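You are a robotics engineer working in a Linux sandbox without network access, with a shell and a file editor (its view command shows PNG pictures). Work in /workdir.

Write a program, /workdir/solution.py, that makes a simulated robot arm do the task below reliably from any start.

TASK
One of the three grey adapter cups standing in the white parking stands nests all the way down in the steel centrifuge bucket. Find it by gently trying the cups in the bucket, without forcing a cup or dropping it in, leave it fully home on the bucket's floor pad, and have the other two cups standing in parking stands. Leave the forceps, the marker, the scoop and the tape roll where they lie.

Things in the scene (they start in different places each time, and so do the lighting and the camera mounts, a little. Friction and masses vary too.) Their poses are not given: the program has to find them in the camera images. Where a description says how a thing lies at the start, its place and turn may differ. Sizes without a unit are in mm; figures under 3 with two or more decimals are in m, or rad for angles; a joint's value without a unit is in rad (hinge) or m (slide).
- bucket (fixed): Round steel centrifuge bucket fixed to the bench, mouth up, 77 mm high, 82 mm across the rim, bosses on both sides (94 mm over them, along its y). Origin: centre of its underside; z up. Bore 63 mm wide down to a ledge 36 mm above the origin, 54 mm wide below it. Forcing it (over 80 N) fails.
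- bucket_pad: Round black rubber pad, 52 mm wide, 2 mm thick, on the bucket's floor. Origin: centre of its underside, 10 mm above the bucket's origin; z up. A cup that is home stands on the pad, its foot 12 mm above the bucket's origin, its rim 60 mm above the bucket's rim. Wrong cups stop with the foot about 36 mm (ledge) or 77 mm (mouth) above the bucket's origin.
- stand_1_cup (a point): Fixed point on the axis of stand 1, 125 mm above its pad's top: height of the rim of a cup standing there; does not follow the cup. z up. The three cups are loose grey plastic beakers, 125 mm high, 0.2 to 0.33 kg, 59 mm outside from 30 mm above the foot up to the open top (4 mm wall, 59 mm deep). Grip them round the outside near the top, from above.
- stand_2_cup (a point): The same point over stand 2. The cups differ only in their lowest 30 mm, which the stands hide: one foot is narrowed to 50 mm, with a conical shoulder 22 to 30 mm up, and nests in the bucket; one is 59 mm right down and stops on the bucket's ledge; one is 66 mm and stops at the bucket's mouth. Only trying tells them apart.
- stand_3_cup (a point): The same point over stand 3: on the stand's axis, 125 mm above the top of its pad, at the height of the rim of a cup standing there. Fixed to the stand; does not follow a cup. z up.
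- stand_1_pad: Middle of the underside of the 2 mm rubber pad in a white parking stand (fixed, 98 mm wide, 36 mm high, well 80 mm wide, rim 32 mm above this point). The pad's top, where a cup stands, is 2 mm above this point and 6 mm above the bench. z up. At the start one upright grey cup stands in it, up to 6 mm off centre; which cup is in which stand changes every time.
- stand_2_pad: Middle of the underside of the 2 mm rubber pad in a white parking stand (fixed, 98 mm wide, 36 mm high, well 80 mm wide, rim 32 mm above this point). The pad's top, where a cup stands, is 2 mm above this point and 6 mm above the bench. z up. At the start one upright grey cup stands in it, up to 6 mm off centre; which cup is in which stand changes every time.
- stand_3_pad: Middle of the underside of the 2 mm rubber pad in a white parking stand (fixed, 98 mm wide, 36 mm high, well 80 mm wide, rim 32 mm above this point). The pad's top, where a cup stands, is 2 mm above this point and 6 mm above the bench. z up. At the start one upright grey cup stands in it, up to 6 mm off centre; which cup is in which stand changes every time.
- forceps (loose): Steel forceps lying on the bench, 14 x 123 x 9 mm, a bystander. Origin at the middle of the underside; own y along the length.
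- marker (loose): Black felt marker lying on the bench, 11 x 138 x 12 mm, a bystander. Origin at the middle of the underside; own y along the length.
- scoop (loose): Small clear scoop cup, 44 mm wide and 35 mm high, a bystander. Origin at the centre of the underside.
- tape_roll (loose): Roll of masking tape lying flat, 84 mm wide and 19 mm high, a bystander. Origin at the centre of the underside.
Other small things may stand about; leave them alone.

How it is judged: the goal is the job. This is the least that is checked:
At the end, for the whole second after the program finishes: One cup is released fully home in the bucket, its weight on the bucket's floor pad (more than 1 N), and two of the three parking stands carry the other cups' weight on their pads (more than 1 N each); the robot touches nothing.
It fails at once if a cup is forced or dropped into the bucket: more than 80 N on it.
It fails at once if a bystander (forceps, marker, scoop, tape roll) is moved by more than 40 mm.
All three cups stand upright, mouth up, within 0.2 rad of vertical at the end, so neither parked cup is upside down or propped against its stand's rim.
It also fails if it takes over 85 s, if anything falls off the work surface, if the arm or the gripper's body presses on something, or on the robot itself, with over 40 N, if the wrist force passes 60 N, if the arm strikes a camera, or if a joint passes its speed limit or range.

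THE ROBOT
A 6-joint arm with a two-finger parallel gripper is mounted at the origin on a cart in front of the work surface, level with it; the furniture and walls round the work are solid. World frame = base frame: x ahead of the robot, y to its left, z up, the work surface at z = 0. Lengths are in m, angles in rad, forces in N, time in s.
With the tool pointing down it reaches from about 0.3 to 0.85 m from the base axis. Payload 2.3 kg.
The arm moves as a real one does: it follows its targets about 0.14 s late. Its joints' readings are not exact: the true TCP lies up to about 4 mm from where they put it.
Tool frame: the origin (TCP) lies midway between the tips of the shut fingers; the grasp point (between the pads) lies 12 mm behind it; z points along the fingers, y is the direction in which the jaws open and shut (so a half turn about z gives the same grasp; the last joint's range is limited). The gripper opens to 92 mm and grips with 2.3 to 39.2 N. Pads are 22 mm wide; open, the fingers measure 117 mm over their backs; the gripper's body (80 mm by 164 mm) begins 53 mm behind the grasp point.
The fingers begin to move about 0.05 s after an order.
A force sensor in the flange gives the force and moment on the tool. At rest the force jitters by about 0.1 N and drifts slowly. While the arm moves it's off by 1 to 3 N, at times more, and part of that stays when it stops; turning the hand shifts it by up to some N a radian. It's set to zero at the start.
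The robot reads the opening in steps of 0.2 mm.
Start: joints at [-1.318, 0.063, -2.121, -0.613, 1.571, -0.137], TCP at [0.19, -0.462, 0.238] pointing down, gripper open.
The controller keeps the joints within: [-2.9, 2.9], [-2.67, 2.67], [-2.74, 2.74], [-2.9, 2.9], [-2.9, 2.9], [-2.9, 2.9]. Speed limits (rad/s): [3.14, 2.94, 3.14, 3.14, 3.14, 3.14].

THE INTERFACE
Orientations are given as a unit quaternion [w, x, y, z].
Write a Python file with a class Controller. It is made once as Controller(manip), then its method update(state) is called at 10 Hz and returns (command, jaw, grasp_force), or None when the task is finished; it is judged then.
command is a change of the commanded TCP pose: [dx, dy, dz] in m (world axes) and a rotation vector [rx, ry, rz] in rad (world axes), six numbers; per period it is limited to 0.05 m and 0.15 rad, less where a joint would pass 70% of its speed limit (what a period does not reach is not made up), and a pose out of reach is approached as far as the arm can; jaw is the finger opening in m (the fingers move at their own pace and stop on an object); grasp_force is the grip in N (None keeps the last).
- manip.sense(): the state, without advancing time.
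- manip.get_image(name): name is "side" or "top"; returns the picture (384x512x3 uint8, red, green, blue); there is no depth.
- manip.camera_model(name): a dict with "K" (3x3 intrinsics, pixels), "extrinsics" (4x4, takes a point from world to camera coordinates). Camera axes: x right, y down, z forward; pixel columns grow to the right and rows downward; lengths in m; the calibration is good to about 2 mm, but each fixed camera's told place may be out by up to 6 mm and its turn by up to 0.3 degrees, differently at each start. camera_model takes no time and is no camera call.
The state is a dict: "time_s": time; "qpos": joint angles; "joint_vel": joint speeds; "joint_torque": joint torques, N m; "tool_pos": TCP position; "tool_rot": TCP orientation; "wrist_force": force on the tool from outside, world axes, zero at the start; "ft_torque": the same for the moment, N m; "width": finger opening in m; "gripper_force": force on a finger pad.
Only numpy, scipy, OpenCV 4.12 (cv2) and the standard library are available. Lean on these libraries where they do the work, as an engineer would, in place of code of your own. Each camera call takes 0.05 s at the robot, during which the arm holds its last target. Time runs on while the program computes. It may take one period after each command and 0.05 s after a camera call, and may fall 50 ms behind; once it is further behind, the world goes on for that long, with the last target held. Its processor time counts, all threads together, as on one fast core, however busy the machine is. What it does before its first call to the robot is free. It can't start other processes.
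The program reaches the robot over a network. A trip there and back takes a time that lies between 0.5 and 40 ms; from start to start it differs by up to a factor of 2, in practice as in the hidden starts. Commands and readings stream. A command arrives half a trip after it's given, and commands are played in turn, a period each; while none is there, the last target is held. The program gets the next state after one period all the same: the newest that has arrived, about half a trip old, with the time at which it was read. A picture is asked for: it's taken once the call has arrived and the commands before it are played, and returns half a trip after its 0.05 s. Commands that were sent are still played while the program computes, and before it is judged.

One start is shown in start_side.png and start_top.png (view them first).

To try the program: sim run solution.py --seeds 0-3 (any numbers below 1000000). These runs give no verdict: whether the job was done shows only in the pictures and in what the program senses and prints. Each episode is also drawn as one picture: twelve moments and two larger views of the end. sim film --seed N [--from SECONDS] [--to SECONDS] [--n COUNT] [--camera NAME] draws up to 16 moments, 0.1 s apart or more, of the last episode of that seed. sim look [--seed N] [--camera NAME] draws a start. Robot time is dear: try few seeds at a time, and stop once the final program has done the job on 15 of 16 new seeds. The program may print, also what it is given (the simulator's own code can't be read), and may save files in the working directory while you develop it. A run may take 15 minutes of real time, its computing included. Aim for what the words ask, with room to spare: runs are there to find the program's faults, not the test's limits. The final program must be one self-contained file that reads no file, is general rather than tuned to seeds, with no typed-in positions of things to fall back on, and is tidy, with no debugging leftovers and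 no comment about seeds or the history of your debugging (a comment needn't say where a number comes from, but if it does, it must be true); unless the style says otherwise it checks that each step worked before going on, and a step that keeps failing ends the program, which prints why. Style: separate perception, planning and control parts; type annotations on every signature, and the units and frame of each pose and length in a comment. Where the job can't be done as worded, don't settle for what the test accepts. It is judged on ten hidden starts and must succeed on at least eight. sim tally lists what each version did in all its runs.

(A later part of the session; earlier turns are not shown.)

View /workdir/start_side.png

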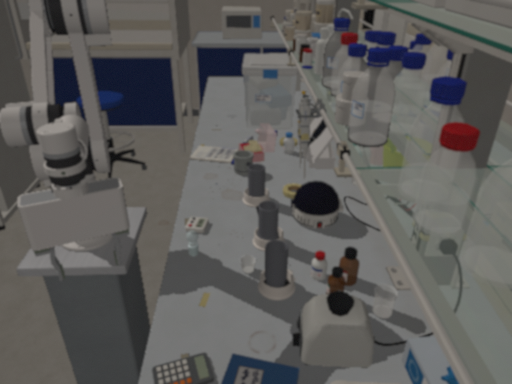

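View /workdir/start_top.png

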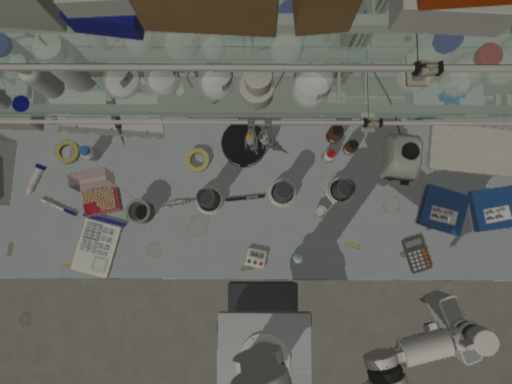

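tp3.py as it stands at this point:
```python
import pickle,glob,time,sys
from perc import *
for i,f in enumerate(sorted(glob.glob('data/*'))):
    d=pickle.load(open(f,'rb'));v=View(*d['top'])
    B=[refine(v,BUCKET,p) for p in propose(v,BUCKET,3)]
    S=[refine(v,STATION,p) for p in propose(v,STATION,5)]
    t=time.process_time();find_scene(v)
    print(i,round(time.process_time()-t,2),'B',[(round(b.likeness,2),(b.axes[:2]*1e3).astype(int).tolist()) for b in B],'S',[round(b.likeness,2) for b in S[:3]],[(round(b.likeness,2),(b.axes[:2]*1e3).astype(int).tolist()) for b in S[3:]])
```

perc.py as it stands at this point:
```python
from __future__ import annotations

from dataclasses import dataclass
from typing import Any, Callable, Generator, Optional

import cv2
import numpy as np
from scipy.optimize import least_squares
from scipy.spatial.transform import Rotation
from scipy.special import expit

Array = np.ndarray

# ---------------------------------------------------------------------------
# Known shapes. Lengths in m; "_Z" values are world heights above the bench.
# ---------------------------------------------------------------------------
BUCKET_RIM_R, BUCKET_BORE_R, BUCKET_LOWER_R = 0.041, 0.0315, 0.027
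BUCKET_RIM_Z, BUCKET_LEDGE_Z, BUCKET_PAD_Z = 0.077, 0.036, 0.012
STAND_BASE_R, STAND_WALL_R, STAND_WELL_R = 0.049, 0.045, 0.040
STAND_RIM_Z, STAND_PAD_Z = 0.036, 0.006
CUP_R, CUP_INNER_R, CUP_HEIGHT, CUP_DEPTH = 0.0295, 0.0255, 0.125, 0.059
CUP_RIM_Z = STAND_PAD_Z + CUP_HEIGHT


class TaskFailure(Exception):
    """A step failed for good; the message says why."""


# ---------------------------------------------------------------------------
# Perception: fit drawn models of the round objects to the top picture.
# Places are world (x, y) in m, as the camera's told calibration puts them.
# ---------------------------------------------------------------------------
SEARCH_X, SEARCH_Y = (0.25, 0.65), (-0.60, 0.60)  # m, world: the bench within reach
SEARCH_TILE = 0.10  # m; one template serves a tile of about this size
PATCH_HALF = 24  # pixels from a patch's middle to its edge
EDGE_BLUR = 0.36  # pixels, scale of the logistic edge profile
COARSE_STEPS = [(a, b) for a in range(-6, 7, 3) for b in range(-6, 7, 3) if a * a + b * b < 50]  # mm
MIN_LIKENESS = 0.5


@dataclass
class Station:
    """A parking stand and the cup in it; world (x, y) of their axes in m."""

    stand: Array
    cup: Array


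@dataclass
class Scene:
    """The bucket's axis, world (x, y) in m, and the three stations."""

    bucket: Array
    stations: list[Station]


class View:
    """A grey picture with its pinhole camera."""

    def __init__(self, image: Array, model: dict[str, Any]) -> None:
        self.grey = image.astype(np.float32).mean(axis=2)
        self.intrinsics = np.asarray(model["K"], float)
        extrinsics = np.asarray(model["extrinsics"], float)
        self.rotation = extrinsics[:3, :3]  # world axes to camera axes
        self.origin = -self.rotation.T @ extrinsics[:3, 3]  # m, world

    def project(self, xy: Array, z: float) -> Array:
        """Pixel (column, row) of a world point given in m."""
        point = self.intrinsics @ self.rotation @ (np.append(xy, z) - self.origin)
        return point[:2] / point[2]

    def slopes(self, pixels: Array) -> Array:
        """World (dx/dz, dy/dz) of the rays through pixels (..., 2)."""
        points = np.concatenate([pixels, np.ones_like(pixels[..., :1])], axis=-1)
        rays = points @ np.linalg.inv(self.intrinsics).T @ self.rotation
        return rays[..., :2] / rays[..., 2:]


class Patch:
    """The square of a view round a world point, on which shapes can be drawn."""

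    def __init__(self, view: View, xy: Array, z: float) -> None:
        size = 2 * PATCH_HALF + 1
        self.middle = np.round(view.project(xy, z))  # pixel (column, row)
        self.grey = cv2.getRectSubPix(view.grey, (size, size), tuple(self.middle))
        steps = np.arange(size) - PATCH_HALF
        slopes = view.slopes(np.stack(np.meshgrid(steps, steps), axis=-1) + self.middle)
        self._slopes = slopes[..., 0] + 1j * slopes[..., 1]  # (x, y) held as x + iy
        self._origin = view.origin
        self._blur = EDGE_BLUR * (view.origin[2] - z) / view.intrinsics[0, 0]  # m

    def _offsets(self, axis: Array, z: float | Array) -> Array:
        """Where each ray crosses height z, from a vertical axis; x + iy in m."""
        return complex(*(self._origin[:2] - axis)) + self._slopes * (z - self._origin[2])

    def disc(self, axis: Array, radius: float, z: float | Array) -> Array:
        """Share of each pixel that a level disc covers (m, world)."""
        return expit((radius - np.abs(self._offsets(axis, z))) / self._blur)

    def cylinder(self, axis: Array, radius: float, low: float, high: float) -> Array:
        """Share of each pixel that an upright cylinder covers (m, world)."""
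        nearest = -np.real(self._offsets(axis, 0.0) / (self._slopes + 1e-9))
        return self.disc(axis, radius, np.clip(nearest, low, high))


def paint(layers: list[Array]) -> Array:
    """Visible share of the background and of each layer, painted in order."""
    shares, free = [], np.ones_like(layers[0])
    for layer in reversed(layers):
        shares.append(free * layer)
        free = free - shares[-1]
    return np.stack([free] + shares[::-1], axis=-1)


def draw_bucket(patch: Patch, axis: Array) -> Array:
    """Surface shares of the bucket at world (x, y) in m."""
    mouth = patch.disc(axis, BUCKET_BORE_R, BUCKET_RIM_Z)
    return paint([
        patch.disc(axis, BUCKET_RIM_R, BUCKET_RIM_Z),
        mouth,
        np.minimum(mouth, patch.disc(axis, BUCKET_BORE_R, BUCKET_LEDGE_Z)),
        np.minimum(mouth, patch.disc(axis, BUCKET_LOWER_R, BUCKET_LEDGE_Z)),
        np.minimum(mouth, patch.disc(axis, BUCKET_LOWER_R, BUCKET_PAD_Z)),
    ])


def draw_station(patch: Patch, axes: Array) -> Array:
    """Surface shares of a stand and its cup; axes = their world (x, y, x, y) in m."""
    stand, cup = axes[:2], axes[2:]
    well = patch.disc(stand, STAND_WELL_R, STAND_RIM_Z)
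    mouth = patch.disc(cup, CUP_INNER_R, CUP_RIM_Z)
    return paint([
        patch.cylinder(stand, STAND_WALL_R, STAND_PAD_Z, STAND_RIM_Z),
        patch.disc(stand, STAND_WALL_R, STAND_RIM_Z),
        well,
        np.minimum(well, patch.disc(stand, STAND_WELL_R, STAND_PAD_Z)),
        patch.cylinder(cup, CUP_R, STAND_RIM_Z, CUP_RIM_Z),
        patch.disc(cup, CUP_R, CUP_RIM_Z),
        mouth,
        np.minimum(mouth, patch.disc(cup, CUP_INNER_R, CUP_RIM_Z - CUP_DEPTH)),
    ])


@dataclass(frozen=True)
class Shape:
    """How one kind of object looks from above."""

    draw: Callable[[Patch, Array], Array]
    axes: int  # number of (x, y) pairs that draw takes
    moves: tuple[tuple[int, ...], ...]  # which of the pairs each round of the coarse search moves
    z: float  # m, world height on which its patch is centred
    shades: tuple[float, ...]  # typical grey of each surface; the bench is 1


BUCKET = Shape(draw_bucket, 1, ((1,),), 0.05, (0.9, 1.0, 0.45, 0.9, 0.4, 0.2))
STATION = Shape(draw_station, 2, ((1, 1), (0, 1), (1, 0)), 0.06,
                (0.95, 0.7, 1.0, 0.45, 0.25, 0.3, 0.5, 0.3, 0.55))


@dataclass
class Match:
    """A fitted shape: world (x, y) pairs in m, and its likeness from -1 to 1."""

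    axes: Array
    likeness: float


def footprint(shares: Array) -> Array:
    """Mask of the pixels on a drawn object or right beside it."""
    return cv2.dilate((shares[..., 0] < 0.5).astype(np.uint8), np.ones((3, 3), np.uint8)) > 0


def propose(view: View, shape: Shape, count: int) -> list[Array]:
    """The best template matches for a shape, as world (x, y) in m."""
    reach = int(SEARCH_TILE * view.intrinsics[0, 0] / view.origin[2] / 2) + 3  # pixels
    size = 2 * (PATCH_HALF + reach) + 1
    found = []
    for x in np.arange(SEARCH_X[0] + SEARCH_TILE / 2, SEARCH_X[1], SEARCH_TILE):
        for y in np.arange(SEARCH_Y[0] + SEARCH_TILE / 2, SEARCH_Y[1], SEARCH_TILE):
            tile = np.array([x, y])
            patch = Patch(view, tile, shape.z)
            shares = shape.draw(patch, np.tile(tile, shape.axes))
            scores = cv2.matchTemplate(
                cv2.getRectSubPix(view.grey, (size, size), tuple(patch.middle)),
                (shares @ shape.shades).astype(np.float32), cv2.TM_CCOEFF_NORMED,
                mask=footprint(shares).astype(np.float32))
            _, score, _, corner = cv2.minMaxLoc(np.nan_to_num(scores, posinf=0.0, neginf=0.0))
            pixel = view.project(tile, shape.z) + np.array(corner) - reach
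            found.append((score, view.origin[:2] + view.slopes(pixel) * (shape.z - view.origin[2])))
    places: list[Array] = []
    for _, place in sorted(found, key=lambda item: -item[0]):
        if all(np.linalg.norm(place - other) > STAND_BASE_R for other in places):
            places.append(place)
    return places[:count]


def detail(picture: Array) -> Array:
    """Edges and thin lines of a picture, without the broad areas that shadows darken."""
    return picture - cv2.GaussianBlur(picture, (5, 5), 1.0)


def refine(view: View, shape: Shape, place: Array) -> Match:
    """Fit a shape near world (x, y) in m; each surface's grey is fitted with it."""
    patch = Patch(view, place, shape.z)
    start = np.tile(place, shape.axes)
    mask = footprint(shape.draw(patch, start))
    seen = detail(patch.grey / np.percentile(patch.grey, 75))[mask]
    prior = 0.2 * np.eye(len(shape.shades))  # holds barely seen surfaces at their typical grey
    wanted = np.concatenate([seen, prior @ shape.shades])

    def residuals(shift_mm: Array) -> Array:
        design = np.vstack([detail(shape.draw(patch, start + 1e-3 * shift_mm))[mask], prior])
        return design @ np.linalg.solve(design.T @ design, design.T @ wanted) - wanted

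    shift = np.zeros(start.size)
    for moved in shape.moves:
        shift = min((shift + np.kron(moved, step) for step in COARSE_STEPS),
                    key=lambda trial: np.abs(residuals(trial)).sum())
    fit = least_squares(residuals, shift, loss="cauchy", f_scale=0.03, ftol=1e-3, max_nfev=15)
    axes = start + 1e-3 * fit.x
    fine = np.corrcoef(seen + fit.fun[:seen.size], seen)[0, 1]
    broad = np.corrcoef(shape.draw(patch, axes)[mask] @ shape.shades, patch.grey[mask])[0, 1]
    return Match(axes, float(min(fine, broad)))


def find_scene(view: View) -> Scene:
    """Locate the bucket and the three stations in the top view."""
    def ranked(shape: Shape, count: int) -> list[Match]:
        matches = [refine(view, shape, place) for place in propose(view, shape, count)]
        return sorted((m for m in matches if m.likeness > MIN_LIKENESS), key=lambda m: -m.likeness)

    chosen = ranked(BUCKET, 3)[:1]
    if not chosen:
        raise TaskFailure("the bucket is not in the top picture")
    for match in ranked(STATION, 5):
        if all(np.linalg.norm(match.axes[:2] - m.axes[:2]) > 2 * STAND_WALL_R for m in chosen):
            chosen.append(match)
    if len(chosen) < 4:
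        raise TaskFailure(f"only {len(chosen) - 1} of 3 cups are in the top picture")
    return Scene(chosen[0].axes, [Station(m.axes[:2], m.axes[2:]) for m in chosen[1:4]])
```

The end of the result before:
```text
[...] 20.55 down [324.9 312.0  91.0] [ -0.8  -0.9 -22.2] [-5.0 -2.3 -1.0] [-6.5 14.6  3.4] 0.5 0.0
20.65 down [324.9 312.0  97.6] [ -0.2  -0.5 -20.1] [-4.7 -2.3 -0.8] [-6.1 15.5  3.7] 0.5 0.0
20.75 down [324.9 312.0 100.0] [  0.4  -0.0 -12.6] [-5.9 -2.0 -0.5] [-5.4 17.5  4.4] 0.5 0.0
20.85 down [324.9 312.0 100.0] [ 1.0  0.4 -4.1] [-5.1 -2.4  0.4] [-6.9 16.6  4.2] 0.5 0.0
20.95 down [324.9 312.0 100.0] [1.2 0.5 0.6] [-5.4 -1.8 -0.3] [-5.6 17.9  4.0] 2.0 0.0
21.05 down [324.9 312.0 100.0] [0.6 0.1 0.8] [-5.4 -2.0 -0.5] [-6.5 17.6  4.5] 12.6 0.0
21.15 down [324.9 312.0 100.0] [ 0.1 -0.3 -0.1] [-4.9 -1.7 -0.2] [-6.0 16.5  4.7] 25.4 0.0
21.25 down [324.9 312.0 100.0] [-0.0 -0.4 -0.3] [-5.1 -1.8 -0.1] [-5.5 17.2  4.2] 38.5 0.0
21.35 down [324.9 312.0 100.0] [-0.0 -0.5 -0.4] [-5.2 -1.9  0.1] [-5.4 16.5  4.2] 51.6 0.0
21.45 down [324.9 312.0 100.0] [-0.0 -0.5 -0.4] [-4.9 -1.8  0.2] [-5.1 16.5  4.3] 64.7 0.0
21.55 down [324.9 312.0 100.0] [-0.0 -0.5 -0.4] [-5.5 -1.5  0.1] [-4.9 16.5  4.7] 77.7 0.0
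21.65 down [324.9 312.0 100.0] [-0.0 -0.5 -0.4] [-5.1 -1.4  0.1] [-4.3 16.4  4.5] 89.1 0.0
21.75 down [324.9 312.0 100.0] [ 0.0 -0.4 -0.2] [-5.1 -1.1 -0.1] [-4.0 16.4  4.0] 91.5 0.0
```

```bash
cd /workdir; cat > tp4.py <<'E'
import pickle,glob,time,sys
from perc import *
import perc
T=[];F=[]
for i,f in enumerate(sorted(glob.glob('data/*'))):
    d=pickle.load(open(f,'rb'));v=View(*d['top']);w=View(*d['side'])
    for nm,sh,n,k,idx in (('B',BUCKET,3,1,[5,6][:1]),('S',STATION,5,3,[4,5])):
      for j,p in enumerate(propose(v,sh,n)):
        m=refine(v,sh,p);P=Patch(v,m.axes[:2],sh.z);D=sh.draw(P,m.axes)
        wt=D[...,idx].sum(-1);light=D[...,1 if nm=='B' else 2]
        dark=(wt*P.grey).sum()/wt.sum();li=(light*P.grey).sum()/light.sum()
        sd=np.median([cv2.getRectSubPix(w.grey,(3,3),tuple(w.project(m.axes[-2:],z))).mean() for z in (.06,.08,.1,.12)])
        ref=np.percentile(P.grey,75)
        if j<k or m.likeness>.45:(T if j<k else F).append((nm,i,round(m.likeness,2),round(float(dark/li),2),round(float(dark/ref),2),round(float(sd/ref),2),(m.axes[:2]*1e3).astype(int).tolist()))
for nm in 'BS':
    a=np.array([t[2:6] for t in T if t[0]==nm]);print(nm,a.min(0),a.max(0))
for f in sorted(F):print(f)
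E
OMP_NUM_THREADS=1 python3 tp4.py
```

```text
B [0.69 0.19 0.18 0.46] [0.87 0.42 0.39 0.87]
S [0.66 0.29 0.24 0.29] [0.88 0.62 0.58 0.66]
('B', 1, 0.65, 0.46, 0.41, 0.41, [532, -382])
('B', 5, 0.54, 0.84, 0.84, 0.85, [452, -225])
('B', 6, 0.5, 0.85, 0.85, 0.97, [554, -200])
('B', 7, 0.48, 0.82, 0.81, 1.17, [434, -204])
('B', 8, 0.53, 0.83, 0.82, 0.8, [595, -263])
('B', 11, 0.45, 0.74, 0.69, 0.62, [446, -65])
('B', 11, 0.51, 0.75, 0.69, 0.59, [422, 22])
('B', 14, 0.56, 0.56, 0.49, 0.38, [437, -361])
('S', 0, 0.46, 0.73, 0.68, 0.71, [328, 291])
('S', 3, 0.58, 0.74, 0.63, 0.67, [534, -386])
('S', 5, 0.57, 0.76, 0.62, 0.71, [532, -323])
('S', 8, 0.68, 0.98, 0.67, 0.63, [665, -126])
('S', 10, 0.55, 0.72, 0.66, 0.72, [464, -376])
('S', 11, 0.5, 0.77, 0.7, 0.91, [382, 125])
('S', 11, 0.55, 0.77, 0.71, 0.91, [617, 271])
('S', 13, 0.66, 1.0, 0.9, 0.8, [661, -135])
('S', 15, 0.57, 0.73, 0.65, 0.69, [448, -390])
```

```bash
cd /workdir; python3 - <<'E'
s=open('perc.py').read()
s=s.replace("from __future__ import annotations\n\nfrom dataclasses import dataclass\n",'''"""Find the adapter cup that nests in the centrifuge bucket by trying the cups in it.

The top camera places the bucket, stands and cups to about a centimetre. The fingers
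then gauge the bucket's bore, which gives its exact place and the camera's offset from
the arm. Each cup is lowered into the bucket under force control until it stops; the
height of the stop tells whether it is home or goes back to its stand.

Units are m, rad, N and s unless a name says otherwise. Frame: world (the robot's base),
x ahead, y to the left, z up from the bench. The tool points down throughout, with its
jaws along world y.
"""
from collections import deque
from dataclasses import dataclass
from itertools import combinations, product
''')
s=s.replace("Array = np.ndarray\n","Array = np.ndarray\nState = dict[str, Any]\nSteps = Generator[Array, None, Any]  # yields one six-number command a period\n")
s=s.replace("MIN_LIKENESS = 0.5","MIN_SCORE = 0.4")
s=s.replace("    shades: tuple[float, ...]  # typical grey of each surface; the bench is 1\n","    shades: tuple[float, ...]  # typical grey of each surface; the bench is 1\n    light: int  # index of the light rim among the surfaces\n    dark: slice  # the darkest surfaces\n")
s=s.replace("(0.9, 1.0, 0.45, 0.9, 0.4, 0.2))","(0.9, 1.0, 0.45, 0.9, 0.4, 0.2), 1, slice(5, 6))").replace("0.3, 0.55))","0.3, 0.55), 2, slice(4, 6))")
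s=s.replace("and its likeness from -1 to 1","and a score, 1 at best").replace("    likeness: float","    score: float")
a=s.index("    fine = np.corrcoef")
s=s[:a]+'''    shares = shape.draw(patch, axes)
    fine = np.corrcoef(seen + fit.fun[:seen.size], seen)[0, 1]
    broad = np.corrcoef(shares[mask] @ shape.shades, patch.grey[mask])[0, 1]
    dark = np.average(patch.grey, weights=shares[..., shape.dark].sum(axis=-1))
    light = np.average(patch.grey, weights=shares[..., shape.light])
    return Match(axes, float(min(fine, broad) + 1 - dark / light) / 2)


def find_scene(view: View) -> Optional[Scene]:
    """The best set of one bucket and three stations that do not overlap, if any."""
    def matches(shape: Shape, count: int) -> list[Match]:
        fitted = (refine(view, shape, place) for place in propose(view, shape, count))
        return [match for match in fitted if match.score > MIN_SCORE]

    sets = [(bucket, *stations) for bucket, stations
            in product(matches(BUCKET, 3), combinations(matches(STATION, 6), 3))]
    sets = [found for found in sets
            if all(np.linalg.norm(a.axes[:2] - b.axes[:2]) > 2 * BUCKET_RIM_R
                   for a, b in combinations(found, 2))]
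    if not sets:
        return None
    bucket, *stations = max(sets, key=lambda found: sum(match.score for match in found))
    return Scene(bucket.axes, [Station(match.axes[:2], match.axes[2:]) for match in stations])
'''
open('perc.py','w').write(s)
E
cat > rest.py <<'E'


# ---------------------------------------------------------------------------
# Perception by touch. Places are world (x, y) in m, as the arm's joints read them.
# ---------------------------------------------------------------------------
FINGER_HALF_WIDTH = 0.0105  # m, along world x, near the tip
FINGER_THICKNESS = 0.008  # m, from the pad to the back, near the tip
SENSOR_HEIGHT = 0.185  # m from the TCP up to the point that the moments refer to


def fit_bore(gauges: Array) -> tuple[Array, float]:
    """The bore's axis and the largest misfit in m, from rows of (TCP x, TCP y, opening).

    In each row the outer corner of a finger touches the wall of the bore.
    """
    def misfits(unknowns: Array) -> Array:
        axis, extra_thickness = unknowns[:2], unknowns[2]
        apart = np.abs(gauges[:, :2] - axis)
        reach = np.hypot(apart[:, 0] + FINGER_HALF_WIDTH,
                         apart[:, 1] + gauges[:, 2] / 2 + FINGER_THICKNESS + extra_thickness)
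        return 1e3 * np.append(reach - BUCKET_BORE_R, 0.3 * extra_thickness)  # mm

    starts = np.vstack([gauges[:, :2].mean(axis=0), gauges[:, :2]])
    best = min((least_squares(misfits, np.append(start, 0.0)) for start in starts),
               key=lambda fit: fit.cost)
    return best.x[:2], 1e-3 * float(np.abs(best.fun).max())


def contact_point(force: Array, moment: Array, depth: float) -> Array:
    """World (x, y) in m, from the tool's axis, of an upward push `depth` m below the TCP."""
    lever = SENSOR_HEIGHT + depth
    return np.array([-moment[1] - lever * force[0], moment[0] - lever * force[1]]) / force[2]


# ---------------------------------------------------------------------------
# Control: motions of the arm and gripper. Positions are the TCP's, world frame, in m.
# ---------------------------------------------------------------------------
PERIOD = 0.1  # s
TOOL_DOWN = Rotation.from_rotvec([np.pi, 0.0, 0.0])  # world; jaws along y
TRAVEL_SPEED, TRAVEL_ACCELERATION, TURN_SPEED = 0.42, 1.1, 0.9  # m/s, m/s^2, rad/s (peaks)
SLIDE_SPEED, EASE_SPEED, TOUCH_SPEED = 0.030, 0.012, 0.005  # m/s, while lowering
TOUCH_ZONE = 0.003  # m either side of an expected stop, passed at TOUCH_SPEED
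CONTACT_FORCE, PRESS_FORCE = 2.0, 4.5  # N upward: contact is noticed; a stop is leant on
SIDE_FORCE_BAND = 1.2  # N sideways that the arm does not give way to
PRESS_GAIN, SIDE_GAIN = 3e-5, 7e-5  # m per N and period
MAX_FORCE = 40.0  # N; above it the motion is given up
JAW_OPEN = 0.090  # m


@dataclass
class Stop:
    """Where a descent ended: TCP position (m), force (N) and moment (N m); world axes."""

    position: Array
    force: Array
    moment: Array


class Arm:
    """Motion primitives, as generators that yield one command a period."""

    def __init__(self, state: State) -> None:
        self.state = state
        self.target = np.array(state["tool_pos"], float)  # m, world: commanded TCP
        self.jaw = JAW_OPEN  # m
        self.grip = 5.0  # N
        self._zero = np.zeros(6)  # sensor reading with nothing touched

    @property
    def position(self) -> Array:
        """Measured TCP position, world, in m."""
        return np.array(self.state["tool_pos"], float)

    @property
    def wrench(self) -> Array:
        """Force (N) and moment (N m) since the last tare, world axes."""
        return np.concatenate([self.state["wrist_force"], self.state["ft_torque"]]) - self._zero

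    def _turn_left(self) -> Array:
        """World rotation vector in rad from the measured orientation to TOOL_DOWN."""
        now = Rotation.from_quat(self.state["tool_rot"], scalar_first=True)
        return (TOOL_DOWN * now.inv()).as_rotvec()

    def step(self, shift: Array, turn: Optional[Array] = None) -> Steps:
        """Shift (m) and turn (rad) the target for one period, world axes."""
        self.target = self.target + shift
        yield np.concatenate([shift, np.zeros(3) if turn is None else turn])

    def wait(self, periods: int) -> Steps:
        """Hold the target."""
        for _ in range(periods):
            yield from self.step(np.zeros(3))

    def tare(self) -> Steps:
        """Take the present reading, averaged over three periods, as no contact."""
        readings = [self.wrench]
        for _ in range(2):
            yield from self.wait(1)
            readings.append(self.wrench)
        self._zero = self._zero + np.mean(readings, axis=0)

    def move(self, xy: Array, z: float, turn: Optional[Array] = None) -> Steps:
        """Move the target smoothly in a straight line to a world point in m."""
        turn = np.zeros(3) if turn is None else turn
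        shift = np.append(xy, z) - self.target
        length = np.linalg.norm(shift)
        duration = max(np.pi / 2 * length / TRAVEL_SPEED,
                       np.pi / 2 * np.linalg.norm(turn) / TURN_SPEED,
                       np.pi * np.sqrt(length / (2 * TRAVEL_ACCELERATION)), PERIOD)
        phases = np.linspace(0.0, np.pi, int(np.ceil(duration / PERIOD)) + 1)
        for share in np.diff(-np.cos(phases) / 2):
            yield from self.step(share * shift, share * turn)

    def arrive(self, xy: Array, z: float, turn: Optional[Array] = None) -> Steps:
        """Move to a world point in m and check that the tool is there, pointing down."""
        for _ in range(3):
            yield from self.move(xy, z, turn)
            yield from self.wait(2)
            for _ in range(6):
                yield from self.wait(1)
                if (np.linalg.norm(self.position - self.target) < 0.002
                        and np.linalg.norm(self._turn_left()) < 0.01):
                    return
            self.target, turn = self.position, self._turn_left()
        raise TaskFailure(f"the arm does not reach {np.round(np.append(xy, z), 3)}")

    def arrive_upright(self, xy: Array, z: float) -> Steps:
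        """Like arrive, turning the tool to TOOL_DOWN on the way."""
        yield from self.arrive(xy, z, self._turn_left())

    def set_jaw(self, opening: float, grip: float) -> Steps:
        """Order an opening (m) with a force (N) and wait until the fingers stand still."""
        self.jaw, self.grip = opening, grip
        yield from self.wait(3)
        for _ in range(15):
            before = self.state["width"]
            yield from self.wait(1)
            if abs(self.state["width"] - before) < 0.0005:
                return

    def _give_way(self) -> Array:
        """World (x, y) shift in m that relieves a sideways force."""
        side = self.wrench[:2]
        size = max(np.linalg.norm(side), SIDE_FORCE_BAND)
        return side / size * min(SIDE_GAIN * (size - SIDE_FORCE_BAND), 0.001)

    def lower(self, bottom: float, speed: Callable[[float], float]) -> Steps:
        """Descend, giving way sideways, until stopped; returns the Stop, or None at `bottom`.

        `bottom` is a TCP height in m; `speed` gives m/s for a commanded TCP height.
        """
        recent: deque[Array] = deque(maxlen=4)  # position and wrench while in contact
        deadline = self.state["time_s"] + 15.0
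        while self.target[2] > bottom:
            wrench = self.wrench
            if np.linalg.norm(wrench[:3]) > MAX_FORCE or self.state["time_s"] > deadline:
                yield from self.move(self.target[:2], self.position[2] + 0.003)
                raise TaskFailure("a descent jammed")
            drop = speed(self.target[2]) * PERIOD
            if wrench[2] > CONTACT_FORCE:
                recent.append(np.concatenate([self.position, wrench]))
                drop = min(drop, PRESS_GAIN * (PRESS_FORCE - wrench[2]))
            else:
                recent.clear()
            if len(recent) == recent.maxlen and recent[0][2] - recent[-1][2] < 0.0002:
                return Stop(*np.split(np.mean(recent, axis=0), 3))
            yield from self.step(np.append(self._give_way(), -drop))
        return None


def approach_speed(stops: list[float], eased: tuple[float, float]) -> Callable[[float], float]:
    """Speed (m/s) by TCP height: least at the `stops`, low in the `eased` span (m, world)."""
    def speed(z: float) -> float:
        if any(-TOUCH_ZONE - 0.001 < z - stop <= TOUCH_ZONE + 1e-6 for stop in stops):
            return TOUCH_SPEED
        fastest = EASE_SPEED if eased[0] < z <= eased[1] else SLIDE_SPEED
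        to_next_zone = [z - stop - TOUCH_ZONE for stop in stops if stop < z]
        return max(TOUCH_SPEED, min([fastest] + [gap / PERIOD for gap in to_next_zone]))
    return speed


# ---------------------------------------------------------------------------
# Planning: the order of the work and its checks. World frame, m.
# ---------------------------------------------------------------------------
GRASP_DEPTH = 0.028  # m from the cup's rim down to the TCP
FOOT_DROP = CUP_HEIGHT - GRASP_DEPTH  # m from the TCP down to a held cup's foot
CLEAR_Z = CUP_RIM_Z + 0.030  # m, TCP height at which the fingers pass over the cups
CARRY_Z = CUP_RIM_Z + 0.020 + FOOT_DROP  # m, the same for a held cup's foot
HOVER = 0.007  # m above a rim, where a guarded descent begins
HEIGHT_TOLERANCE = 0.007  # m, on the height at which a foot stops
SHOULDER = (0.022, 0.030)  # m above the foot: the cone of the cup that nests
GAUGE_Z = BUCKET_RIM_Z - 0.013  # m, TCP height for gauging the bore
GAUGE_SPOTS = np.array([(0.006, 0.004), (-0.006, 0.004), (0.0, -0.006),
                        (0.006, -0.004), (-0.006, -0.004)])  # m, world (x, y) from the axis
GAUGE_FORCE, CUP_GRIP = 2.5, 20.0  # N
MOUTH_SIDESTEP, LEDGE_SIDESTEP, STAND_SIDESTEP = 0.0033, 0.0015, 0.005  # m, after a stop
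MIN_CUP_WEIGHT = 1.0  # N
LAST_PICK_TIME = 68.0  # s; a later try could not be finished in time


class Job:
    """The task, from the first picture to the last release."""

    def __init__(self, manip: Any, arm: Arm) -> None:
        self.manip = manip
        self.arm = arm

    def run(self) -> Steps:
        """Try the cups, nearest to the bucket first, until one is home."""
        scene = yield from self.look()
        bucket = yield from self.gauge_bucket(scene.bucket)
        offset = bucket - scene.bucket  # m, world (x, y): from camera places to arm places
        print('DBG offset', offset * 1e3, scene)
        stations = sorted((Station(s.stand + offset, s.cup + offset) for s in scene.stations),
                          key=lambda station: np.linalg.norm(station.cup - bucket))
        for number, station in enumerate(2 * stations, 1):
            if self.arm.state["time_s"] > LAST_PICK_TIME:
                break
            yield from self.pick(station.cup)
            foot = yield from self.try_cup(bucket)
            print(f"try {number}: the foot stopped {1e3 * foot:.0f} mm above the bench")
            if abs(foot - BUCKET_PAD_Z) < HEIGHT_TOLERANCE:
                yield from self.release()
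                print("the cup is home")
                return
            yield from self.arm.move(self.arm.target[:2], CARRY_Z)
            station.cup = yield from self.park(station.stand)
        raise TaskFailure("no cup went home in the bucket")

    def look(self) -> Steps:
        """Return the Scene as the top camera sees it."""
        for _ in range(3):
            scene = find_scene(View(self.manip.get_image("top"), self.manip.camera_model("top")))
            if scene is not None:
                return scene
            yield from self.arm.wait(1)
        raise TaskFailure("the top picture does not show a bucket and three cups")

    def enter_bucket(self, seen: Array) -> Steps:
        """Put the shut fingers into the bucket seen at world (x, y) in m."""
        arm = self.arm
        arm.jaw = 0.0
        yield from arm.arrive_upright(seen, CLEAR_Z + 0.02)
        xy = seen
        for _ in range(3):
            yield from arm.arrive(xy, BUCKET_RIM_Z + HOVER)
            yield from arm.tare()
            stop = yield from arm.lower(GAUGE_Z, approach_speed([], (BUCKET_RIM_Z - 0.005, 1.0)))
            if stop is None:
                yield from arm.move(arm.target[:2], GAUGE_Z)
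                return
            touched = contact_point(stop.force, stop.moment, 0.0)
            xy = stop.position[:2] - 0.008 * touched / np.linalg.norm(touched)
            yield from arm.move(arm.target[:2], BUCKET_RIM_Z + HOVER)
        raise TaskFailure("the fingers do not get into the bucket")

    def gauge_at(self, xy: Array) -> Steps:
        """Open the fingers against the bore at world (x, y); return (x, y, opening) in m."""
        arm = self.arm
        yield from arm.move(xy, GAUGE_Z)
        yield from arm.wait(1)
        yield from arm.set_jaw(2 * BUCKET_BORE_R, GAUGE_FORCE)
        if arm.state["width"] > 2 * (BUCKET_BORE_R - FINGER_THICKNESS):
            raise TaskFailure("the fingers feel no bore where the bucket was seen")
        arm.jaw = 0.010
        return np.append(arm.position[:2], arm.state["width"])

    def gauge_bucket(self, seen: Array) -> Steps:
        """Return the bucket's axis by touch, starting from where it was seen; world m."""
        arm = self.arm
        yield from self.enter_bucket(seen)
        gauges = [(yield from self.gauge_at(arm.target[:2]))]
        widest = np.sqrt(BUCKET_BORE_R ** 2 - FINGER_HALF_WIDTH ** 2) - FINGER_THICKNESS
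        push = arm.wrench[:2]  # the wall pushes towards the axis
        middle = gauges[0][:2] + push / max(np.linalg.norm(push), 1.0) * (widest - gauges[0][2] / 2)
        for spot in GAUGE_SPOTS:
            yield from arm.wait(1)
            gauges.append((yield from self.gauge_at(middle + spot)))
            if len(gauges) >= 4:
                middle, misfit = fit_bore(np.array(gauges))
                print('DBG gauge', np.round(1e3*(np.array(gauges)-[*middle,0]),1).tolist(), misfit*1e3)
                if misfit < 0.0006:
                    yield from arm.wait(1)
                    yield from arm.move(middle, CLEAR_Z)
                    return middle
        raise TaskFailure("the touches in the bucket do not fit its bore")

    def pick(self, cup: Array) -> Steps:
        """Grip the cup at world (x, y) in m and lift it to carrying height."""
        arm = self.arm
        for _ in range(2):
            arm.jaw = JAW_OPEN
            yield from arm.arrive(cup, CLEAR_Z)
            yield from arm.arrive(cup, CUP_RIM_Z - GRASP_DEPTH)
            yield from arm.tare()
            yield from arm.set_jaw(2 * CUP_R - 0.015, CUP_GRIP)
            if self.holds_cup():
                yield from arm.move(cup, CARRY_Z)
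                return
            yield from self.release()
        raise TaskFailure("the fingers do not get hold of a cup")

    def holds_cup(self) -> bool:
        """Whether the fingers are pressing on something as wide as a cup."""
        state = self.arm.state
        return abs(state["width"] - 2 * CUP_R) < 0.004 and state["gripper_force"] > CUP_GRIP / 4

    def carry(self, xy: Array, rim: float) -> Steps:
        """Bring the held cup to hover over a rim at world (x, y) and height `rim`, in m."""
        yield from self.arm.arrive(xy, CARRY_Z)
        yield from self.arm.arrive(xy, rim + HOVER + FOOT_DROP)
        if not self.holds_cup():
            raise TaskFailure("the cup was lost on the way")
        yield from self.arm.tare()

    def sidestep(self, stop: Stop, shift: Array) -> Steps:
        """Back off from a stop, then shift by world (x, y) in m."""
        z = stop.position[2] + TOUCH_ZONE
        yield from self.arm.move(self.arm.target[:2], z)
        yield from self.arm.wait(1)
        yield from self.arm.move(stop.position[:2] + shift, z)
        yield from self.arm.wait(3)

    def try_cup(self, bucket: Array) -> Steps:
        """Lower the held cup into the bucket at world (x, y); return its foot's height in m.

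        A foot that merely catches an edge is told from one that is too wide by stepping
        away from the side on which it bears, and lowering it again.
        """
        arm = self.arm
        yield from self.carry(bucket, BUCKET_RIM_Z)
        rim, ledge, pad = (z + FOOT_DROP for z in (BUCKET_RIM_Z, BUCKET_LEDGE_Z, BUCKET_PAD_Z))
        speed = approach_speed([rim, ledge, pad], (rim - SHOULDER[1] - 0.003, rim - SHOULDER[0] + 0.003))
        mouth_steps: list[float] = []  # signs of the steps along x taken at the mouth
        inner_retries = 1
        while True:
            stop = yield from arm.lower(pad - HEIGHT_TOLERANCE, speed)
            if stop is None:
                raise TaskFailure("the cup touched nothing in the bucket")
            height = stop.position[2]
            bearing = contact_point(stop.force, stop.moment, FOOT_DROP)
            print('DBG stop', round(arm.state['time_s'],1), np.round(1e3*(stop.position-[*bucket,FOOT_DROP]),1), stop.force.round(1), np.round(bearing*1e3))
            if height > rim - HEIGHT_TOLERANCE:
                # The jaws centre the cup along y, so only x can be off.
                away = -float(np.sign(bearing[0]))
                if len(mouth_steps) == 2 or -away in mouth_steps:
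                    return height - FOOT_DROP
                mouth_steps.append(away)
                yield from self.sidestep(stop, np.array([away * MOUTH_SIDESTEP, 0.0]))
            elif height > pad + HEIGHT_TOLERANCE and inner_retries:
                inner_retries -= 1
                yield from self.sidestep(stop, -LEDGE_SIDESTEP * bearing / np.linalg.norm(bearing))
            else:
                return height - FOOT_DROP

    def park(self, stand: Array) -> Steps:
        """Stand the held cup in the stand at world (x, y) in m; return where it is left."""
        arm = self.arm
        yield from self.carry(stand, STAND_RIM_Z)
        rim, pad = STAND_RIM_Z + FOOT_DROP, STAND_PAD_Z + FOOT_DROP
        speed = approach_speed([pad], (rim - TOUCH_ZONE, rim + TOUCH_ZONE))
        for _ in range(3):
            stop = yield from arm.lower(pad - 2 * HEIGHT_TOLERANCE, speed)
            if stop is None:
                break
            print('DBG park', round(arm.state['time_s'],1), np.round(1e3*(stop.position-[*stand,FOOT_DROP]),1), stop.force.round(1))
            if stop.position[2] < pad + HEIGHT_TOLERANCE:
                yield from self.release()
                return stop.position[:2]
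            bearing = contact_point(stop.force, stop.moment, FOOT_DROP)
            yield from self.sidestep(stop, -STAND_SIDESTEP * bearing / np.linalg.norm(bearing))
        raise TaskFailure("the cup does not come to stand on its stand's pad")

    def release(self) -> Steps:
        """Open the fingers and rise clear of the cups."""
        arm = self.arm
        yield from arm.set_jaw(JAW_OPEN, CUP_GRIP)
        if arm.state["width"] < JAW_OPEN - 0.005:
            raise TaskFailure("the fingers do not open")
        yield from arm.move(arm.target[:2], CLEAR_Z + 0.005)


class Controller:
    """Runs the job one period at a time."""

    def __init__(self, manip: Any) -> None:
        self.arm = Arm(manip.sense())
        self.steps = Job(manip, self.arm).run()
        self.log = []  # DBG

    def update(self, state: State) -> Optional[tuple[Array, float, float]]:
        """Next (TCP change in world axes: m and rad, opening in m, grip in N), or None."""
        self.arm.state = state
        self.log.append(('', state, self.arm.target.copy(), self.arm.wrench))  # DBG
        try:
            return next(self.steps), self.arm.jaw, self.arm.grip
        except StopIteration:
            pass
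        except TaskFailure as failure:
            print(f"stopped: {failure}")
        import pickle, time; pickle.dump(self.log, open(f'logs/{time.time_ns()}.pkl', 'wb'))  # DBG
        return None
E
mkdir -p logs; cat perc.py rest.py > dev.py
cat > tp3.py <<'E'
import pickle,glob
from perc import *
for i,f in enumerate(sorted(glob.glob('data/*'))):
    d=pickle.load(open(f,'rb'));v=View(*d['top'])
    B=[refine(v,BUCKET,p) for p in propose(v,BUCKET,3)]
    S=[refine(v,STATION,p) for p in propose(v,STATION,6)]
    sc=find_scene(v)
    print(i,[round(b.score,2) for b in B],[round(b.score,2) for b in S],np.allclose(sc.bucket,B[0].axes) and np.allclose([s.cup for s in sc.stations],[s.axes[2:] for s in S[:3]]))
E
OMP_NUM_THREADS=1 python3 tp3.py; sim run dev.py --seeds 0-1
```

```text
0 [0.77, 0.36, 0.31] [0.68, 0.66, 0.68, 0.31, 0.36, 0.25] True
1 [0.7, 0.59, 0.36] [0.67, 0.68, 0.63, 0.3, 0.37, 0.1] True
2 [0.81, 0.38, 0.24] [0.69, 0.66, 0.61, 0.28, 0.34, 0.31] True
3 [0.78, 0.38, 0.22] [0.71, 0.68, 0.7, 0.42, 0.31, 0.15] True
4 [0.78, 0.31, 0.41] [0.7, 0.71, 0.76, 0.31, 0.12, 0.25] True
5 [0.79, 0.35, 0.11] [0.72, 0.75, 0.69, 0.4, 0.32, 0.13] True
6 [0.72, 0.32, 0.31] [0.62, 0.62, 0.65, 0.32, 0.2, 0.32] True
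7 [0.75, 0.33, 0.38] [0.74, 0.78, 0.75, 0.32, 0.26, 0.28] True
8 [0.73, 0.42, 0.35] [0.69, 0.67, 0.65, 0.35, 0.35, 0.36] True
9 [0.77, 0.3, 0.14] [0.73, 0.7, 0.63, 0.28, 0.11, 0.08] True
10 [0.76, 0.34, 0.38] [0.68, 0.6, 0.58, 0.26, 0.42, 0.13] True
11 [0.75, 0.36, 0.38] [0.71, 0.67, 0.7, 0.39, 0.36, 0.39] True
12 [0.78, 0.42, 0.52] [0.75, 0.63, 0.72, 0.29, 0.11, 0.24] True
13 [0.73, 0.31, 0.34] [0.67, 0.67, 0.69, 0.33, 0.27, 0.28] True
14 [0.76, 0.38, 0.5] [0.68, 0.65, 0.66, 0.26, 0.26, 0.12] True
15 [0.72, 0.28, 0.22] [0.64, 0.58, 0.59, 0.42, 0.27, 0.18] True
seed 0: ran (26.8 s, 0.53 s of it while the program computed)
  peaks (forces smoothed over 0.04 s; joint_speed as a share of its limit): {'wrist_N': 9.29, 'joint_speed': 0.49}
  printed:
    DBG gauge [[5.2, 2.1, 33.7], [9.9, 1.3, 29.4], [-2.1, 0.9, 39.5], [3.6, -8.1, 23.6]] 0.15439147089819222
    DBG offset [-5.10608373 -2.66762656] Scene(bucket=array([0.32488487, 0.31198252]), stations=[Station(stand=array([ 0.49587627, -0.36619071]), cup=array([ 0.49610829, -0.3625342 ])), Station(stand=array([ 0.418728  , -0.12031539]), cup=array([ 0.4203443 , -0.11668325])), Station(stand=array([0.5424842 , 0.00089791]), cup=array([ 0.54002072, -0.00227581]))])
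    DBG stop 24.3 [ 1.1 -0.8 13.1] [ 0.5 -2.4  6.4] [-28.  -2.]
    try 1: the foot stopped 13 mm above the bench
    the cup is home
seed 1: ran (45.05 s, 0.38 s of it while the program computed)
  peaks (forces smoothed over 0.04 s; joint_speed as a share of its limit): {'wrist_N': 9.51, 'joint_speed': 0.3}
  printed:
    DBG gauge [[-2.3, 5.8, 29.0], [4.0, 1.3, 37.2], [-8.3, 1.4, 32.2], [-1.9, -7.0, 27.6]] 0.3229604712092979
    DBG offset [ 2.10970775 -6.54192765] Scene(bucket=array([ 0.51137215, -0.11521035]), stations=[Station(stand=array([0.44251449, 0.31682583]), cup=array([0.44159951, 0.32010277])), Station(stand=array([ 0.52560853, -0.35273201]), cup=array([ 0.5262702 , -0.35474231])), Station(stand=array([0.49240393, 0.07301514]), cup=array([0.48860967, 0.07027281]))])
    DBG stop 20.4 [ 0.6 -0.5 36.2] [-1.1  0.6  6.2] [ 5. -7.]
    DBG stop 22.2 [ 0.3  0.4 36.2] [-0.4  0.6  4.9] [-11. -16.]
    try 1: the foot stopped 36 mm above the bench
    DBG park 27.9 [ 0.7 -0.2  6.7] [0.1 0.4 6.4]
    DBG stop 42.5 [ 0.7 -0.3 13.3] [-0.8  2.   7.2] [ 6. -1.]
    try 2: the foot stopped 13 mm above the bench
    the cup is home
seed 0 drawn, picture: /workdir/pics/film_19_0.png
seed 1 drawn, picture: /workdir/pics/film_19_1.png
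2 run
```

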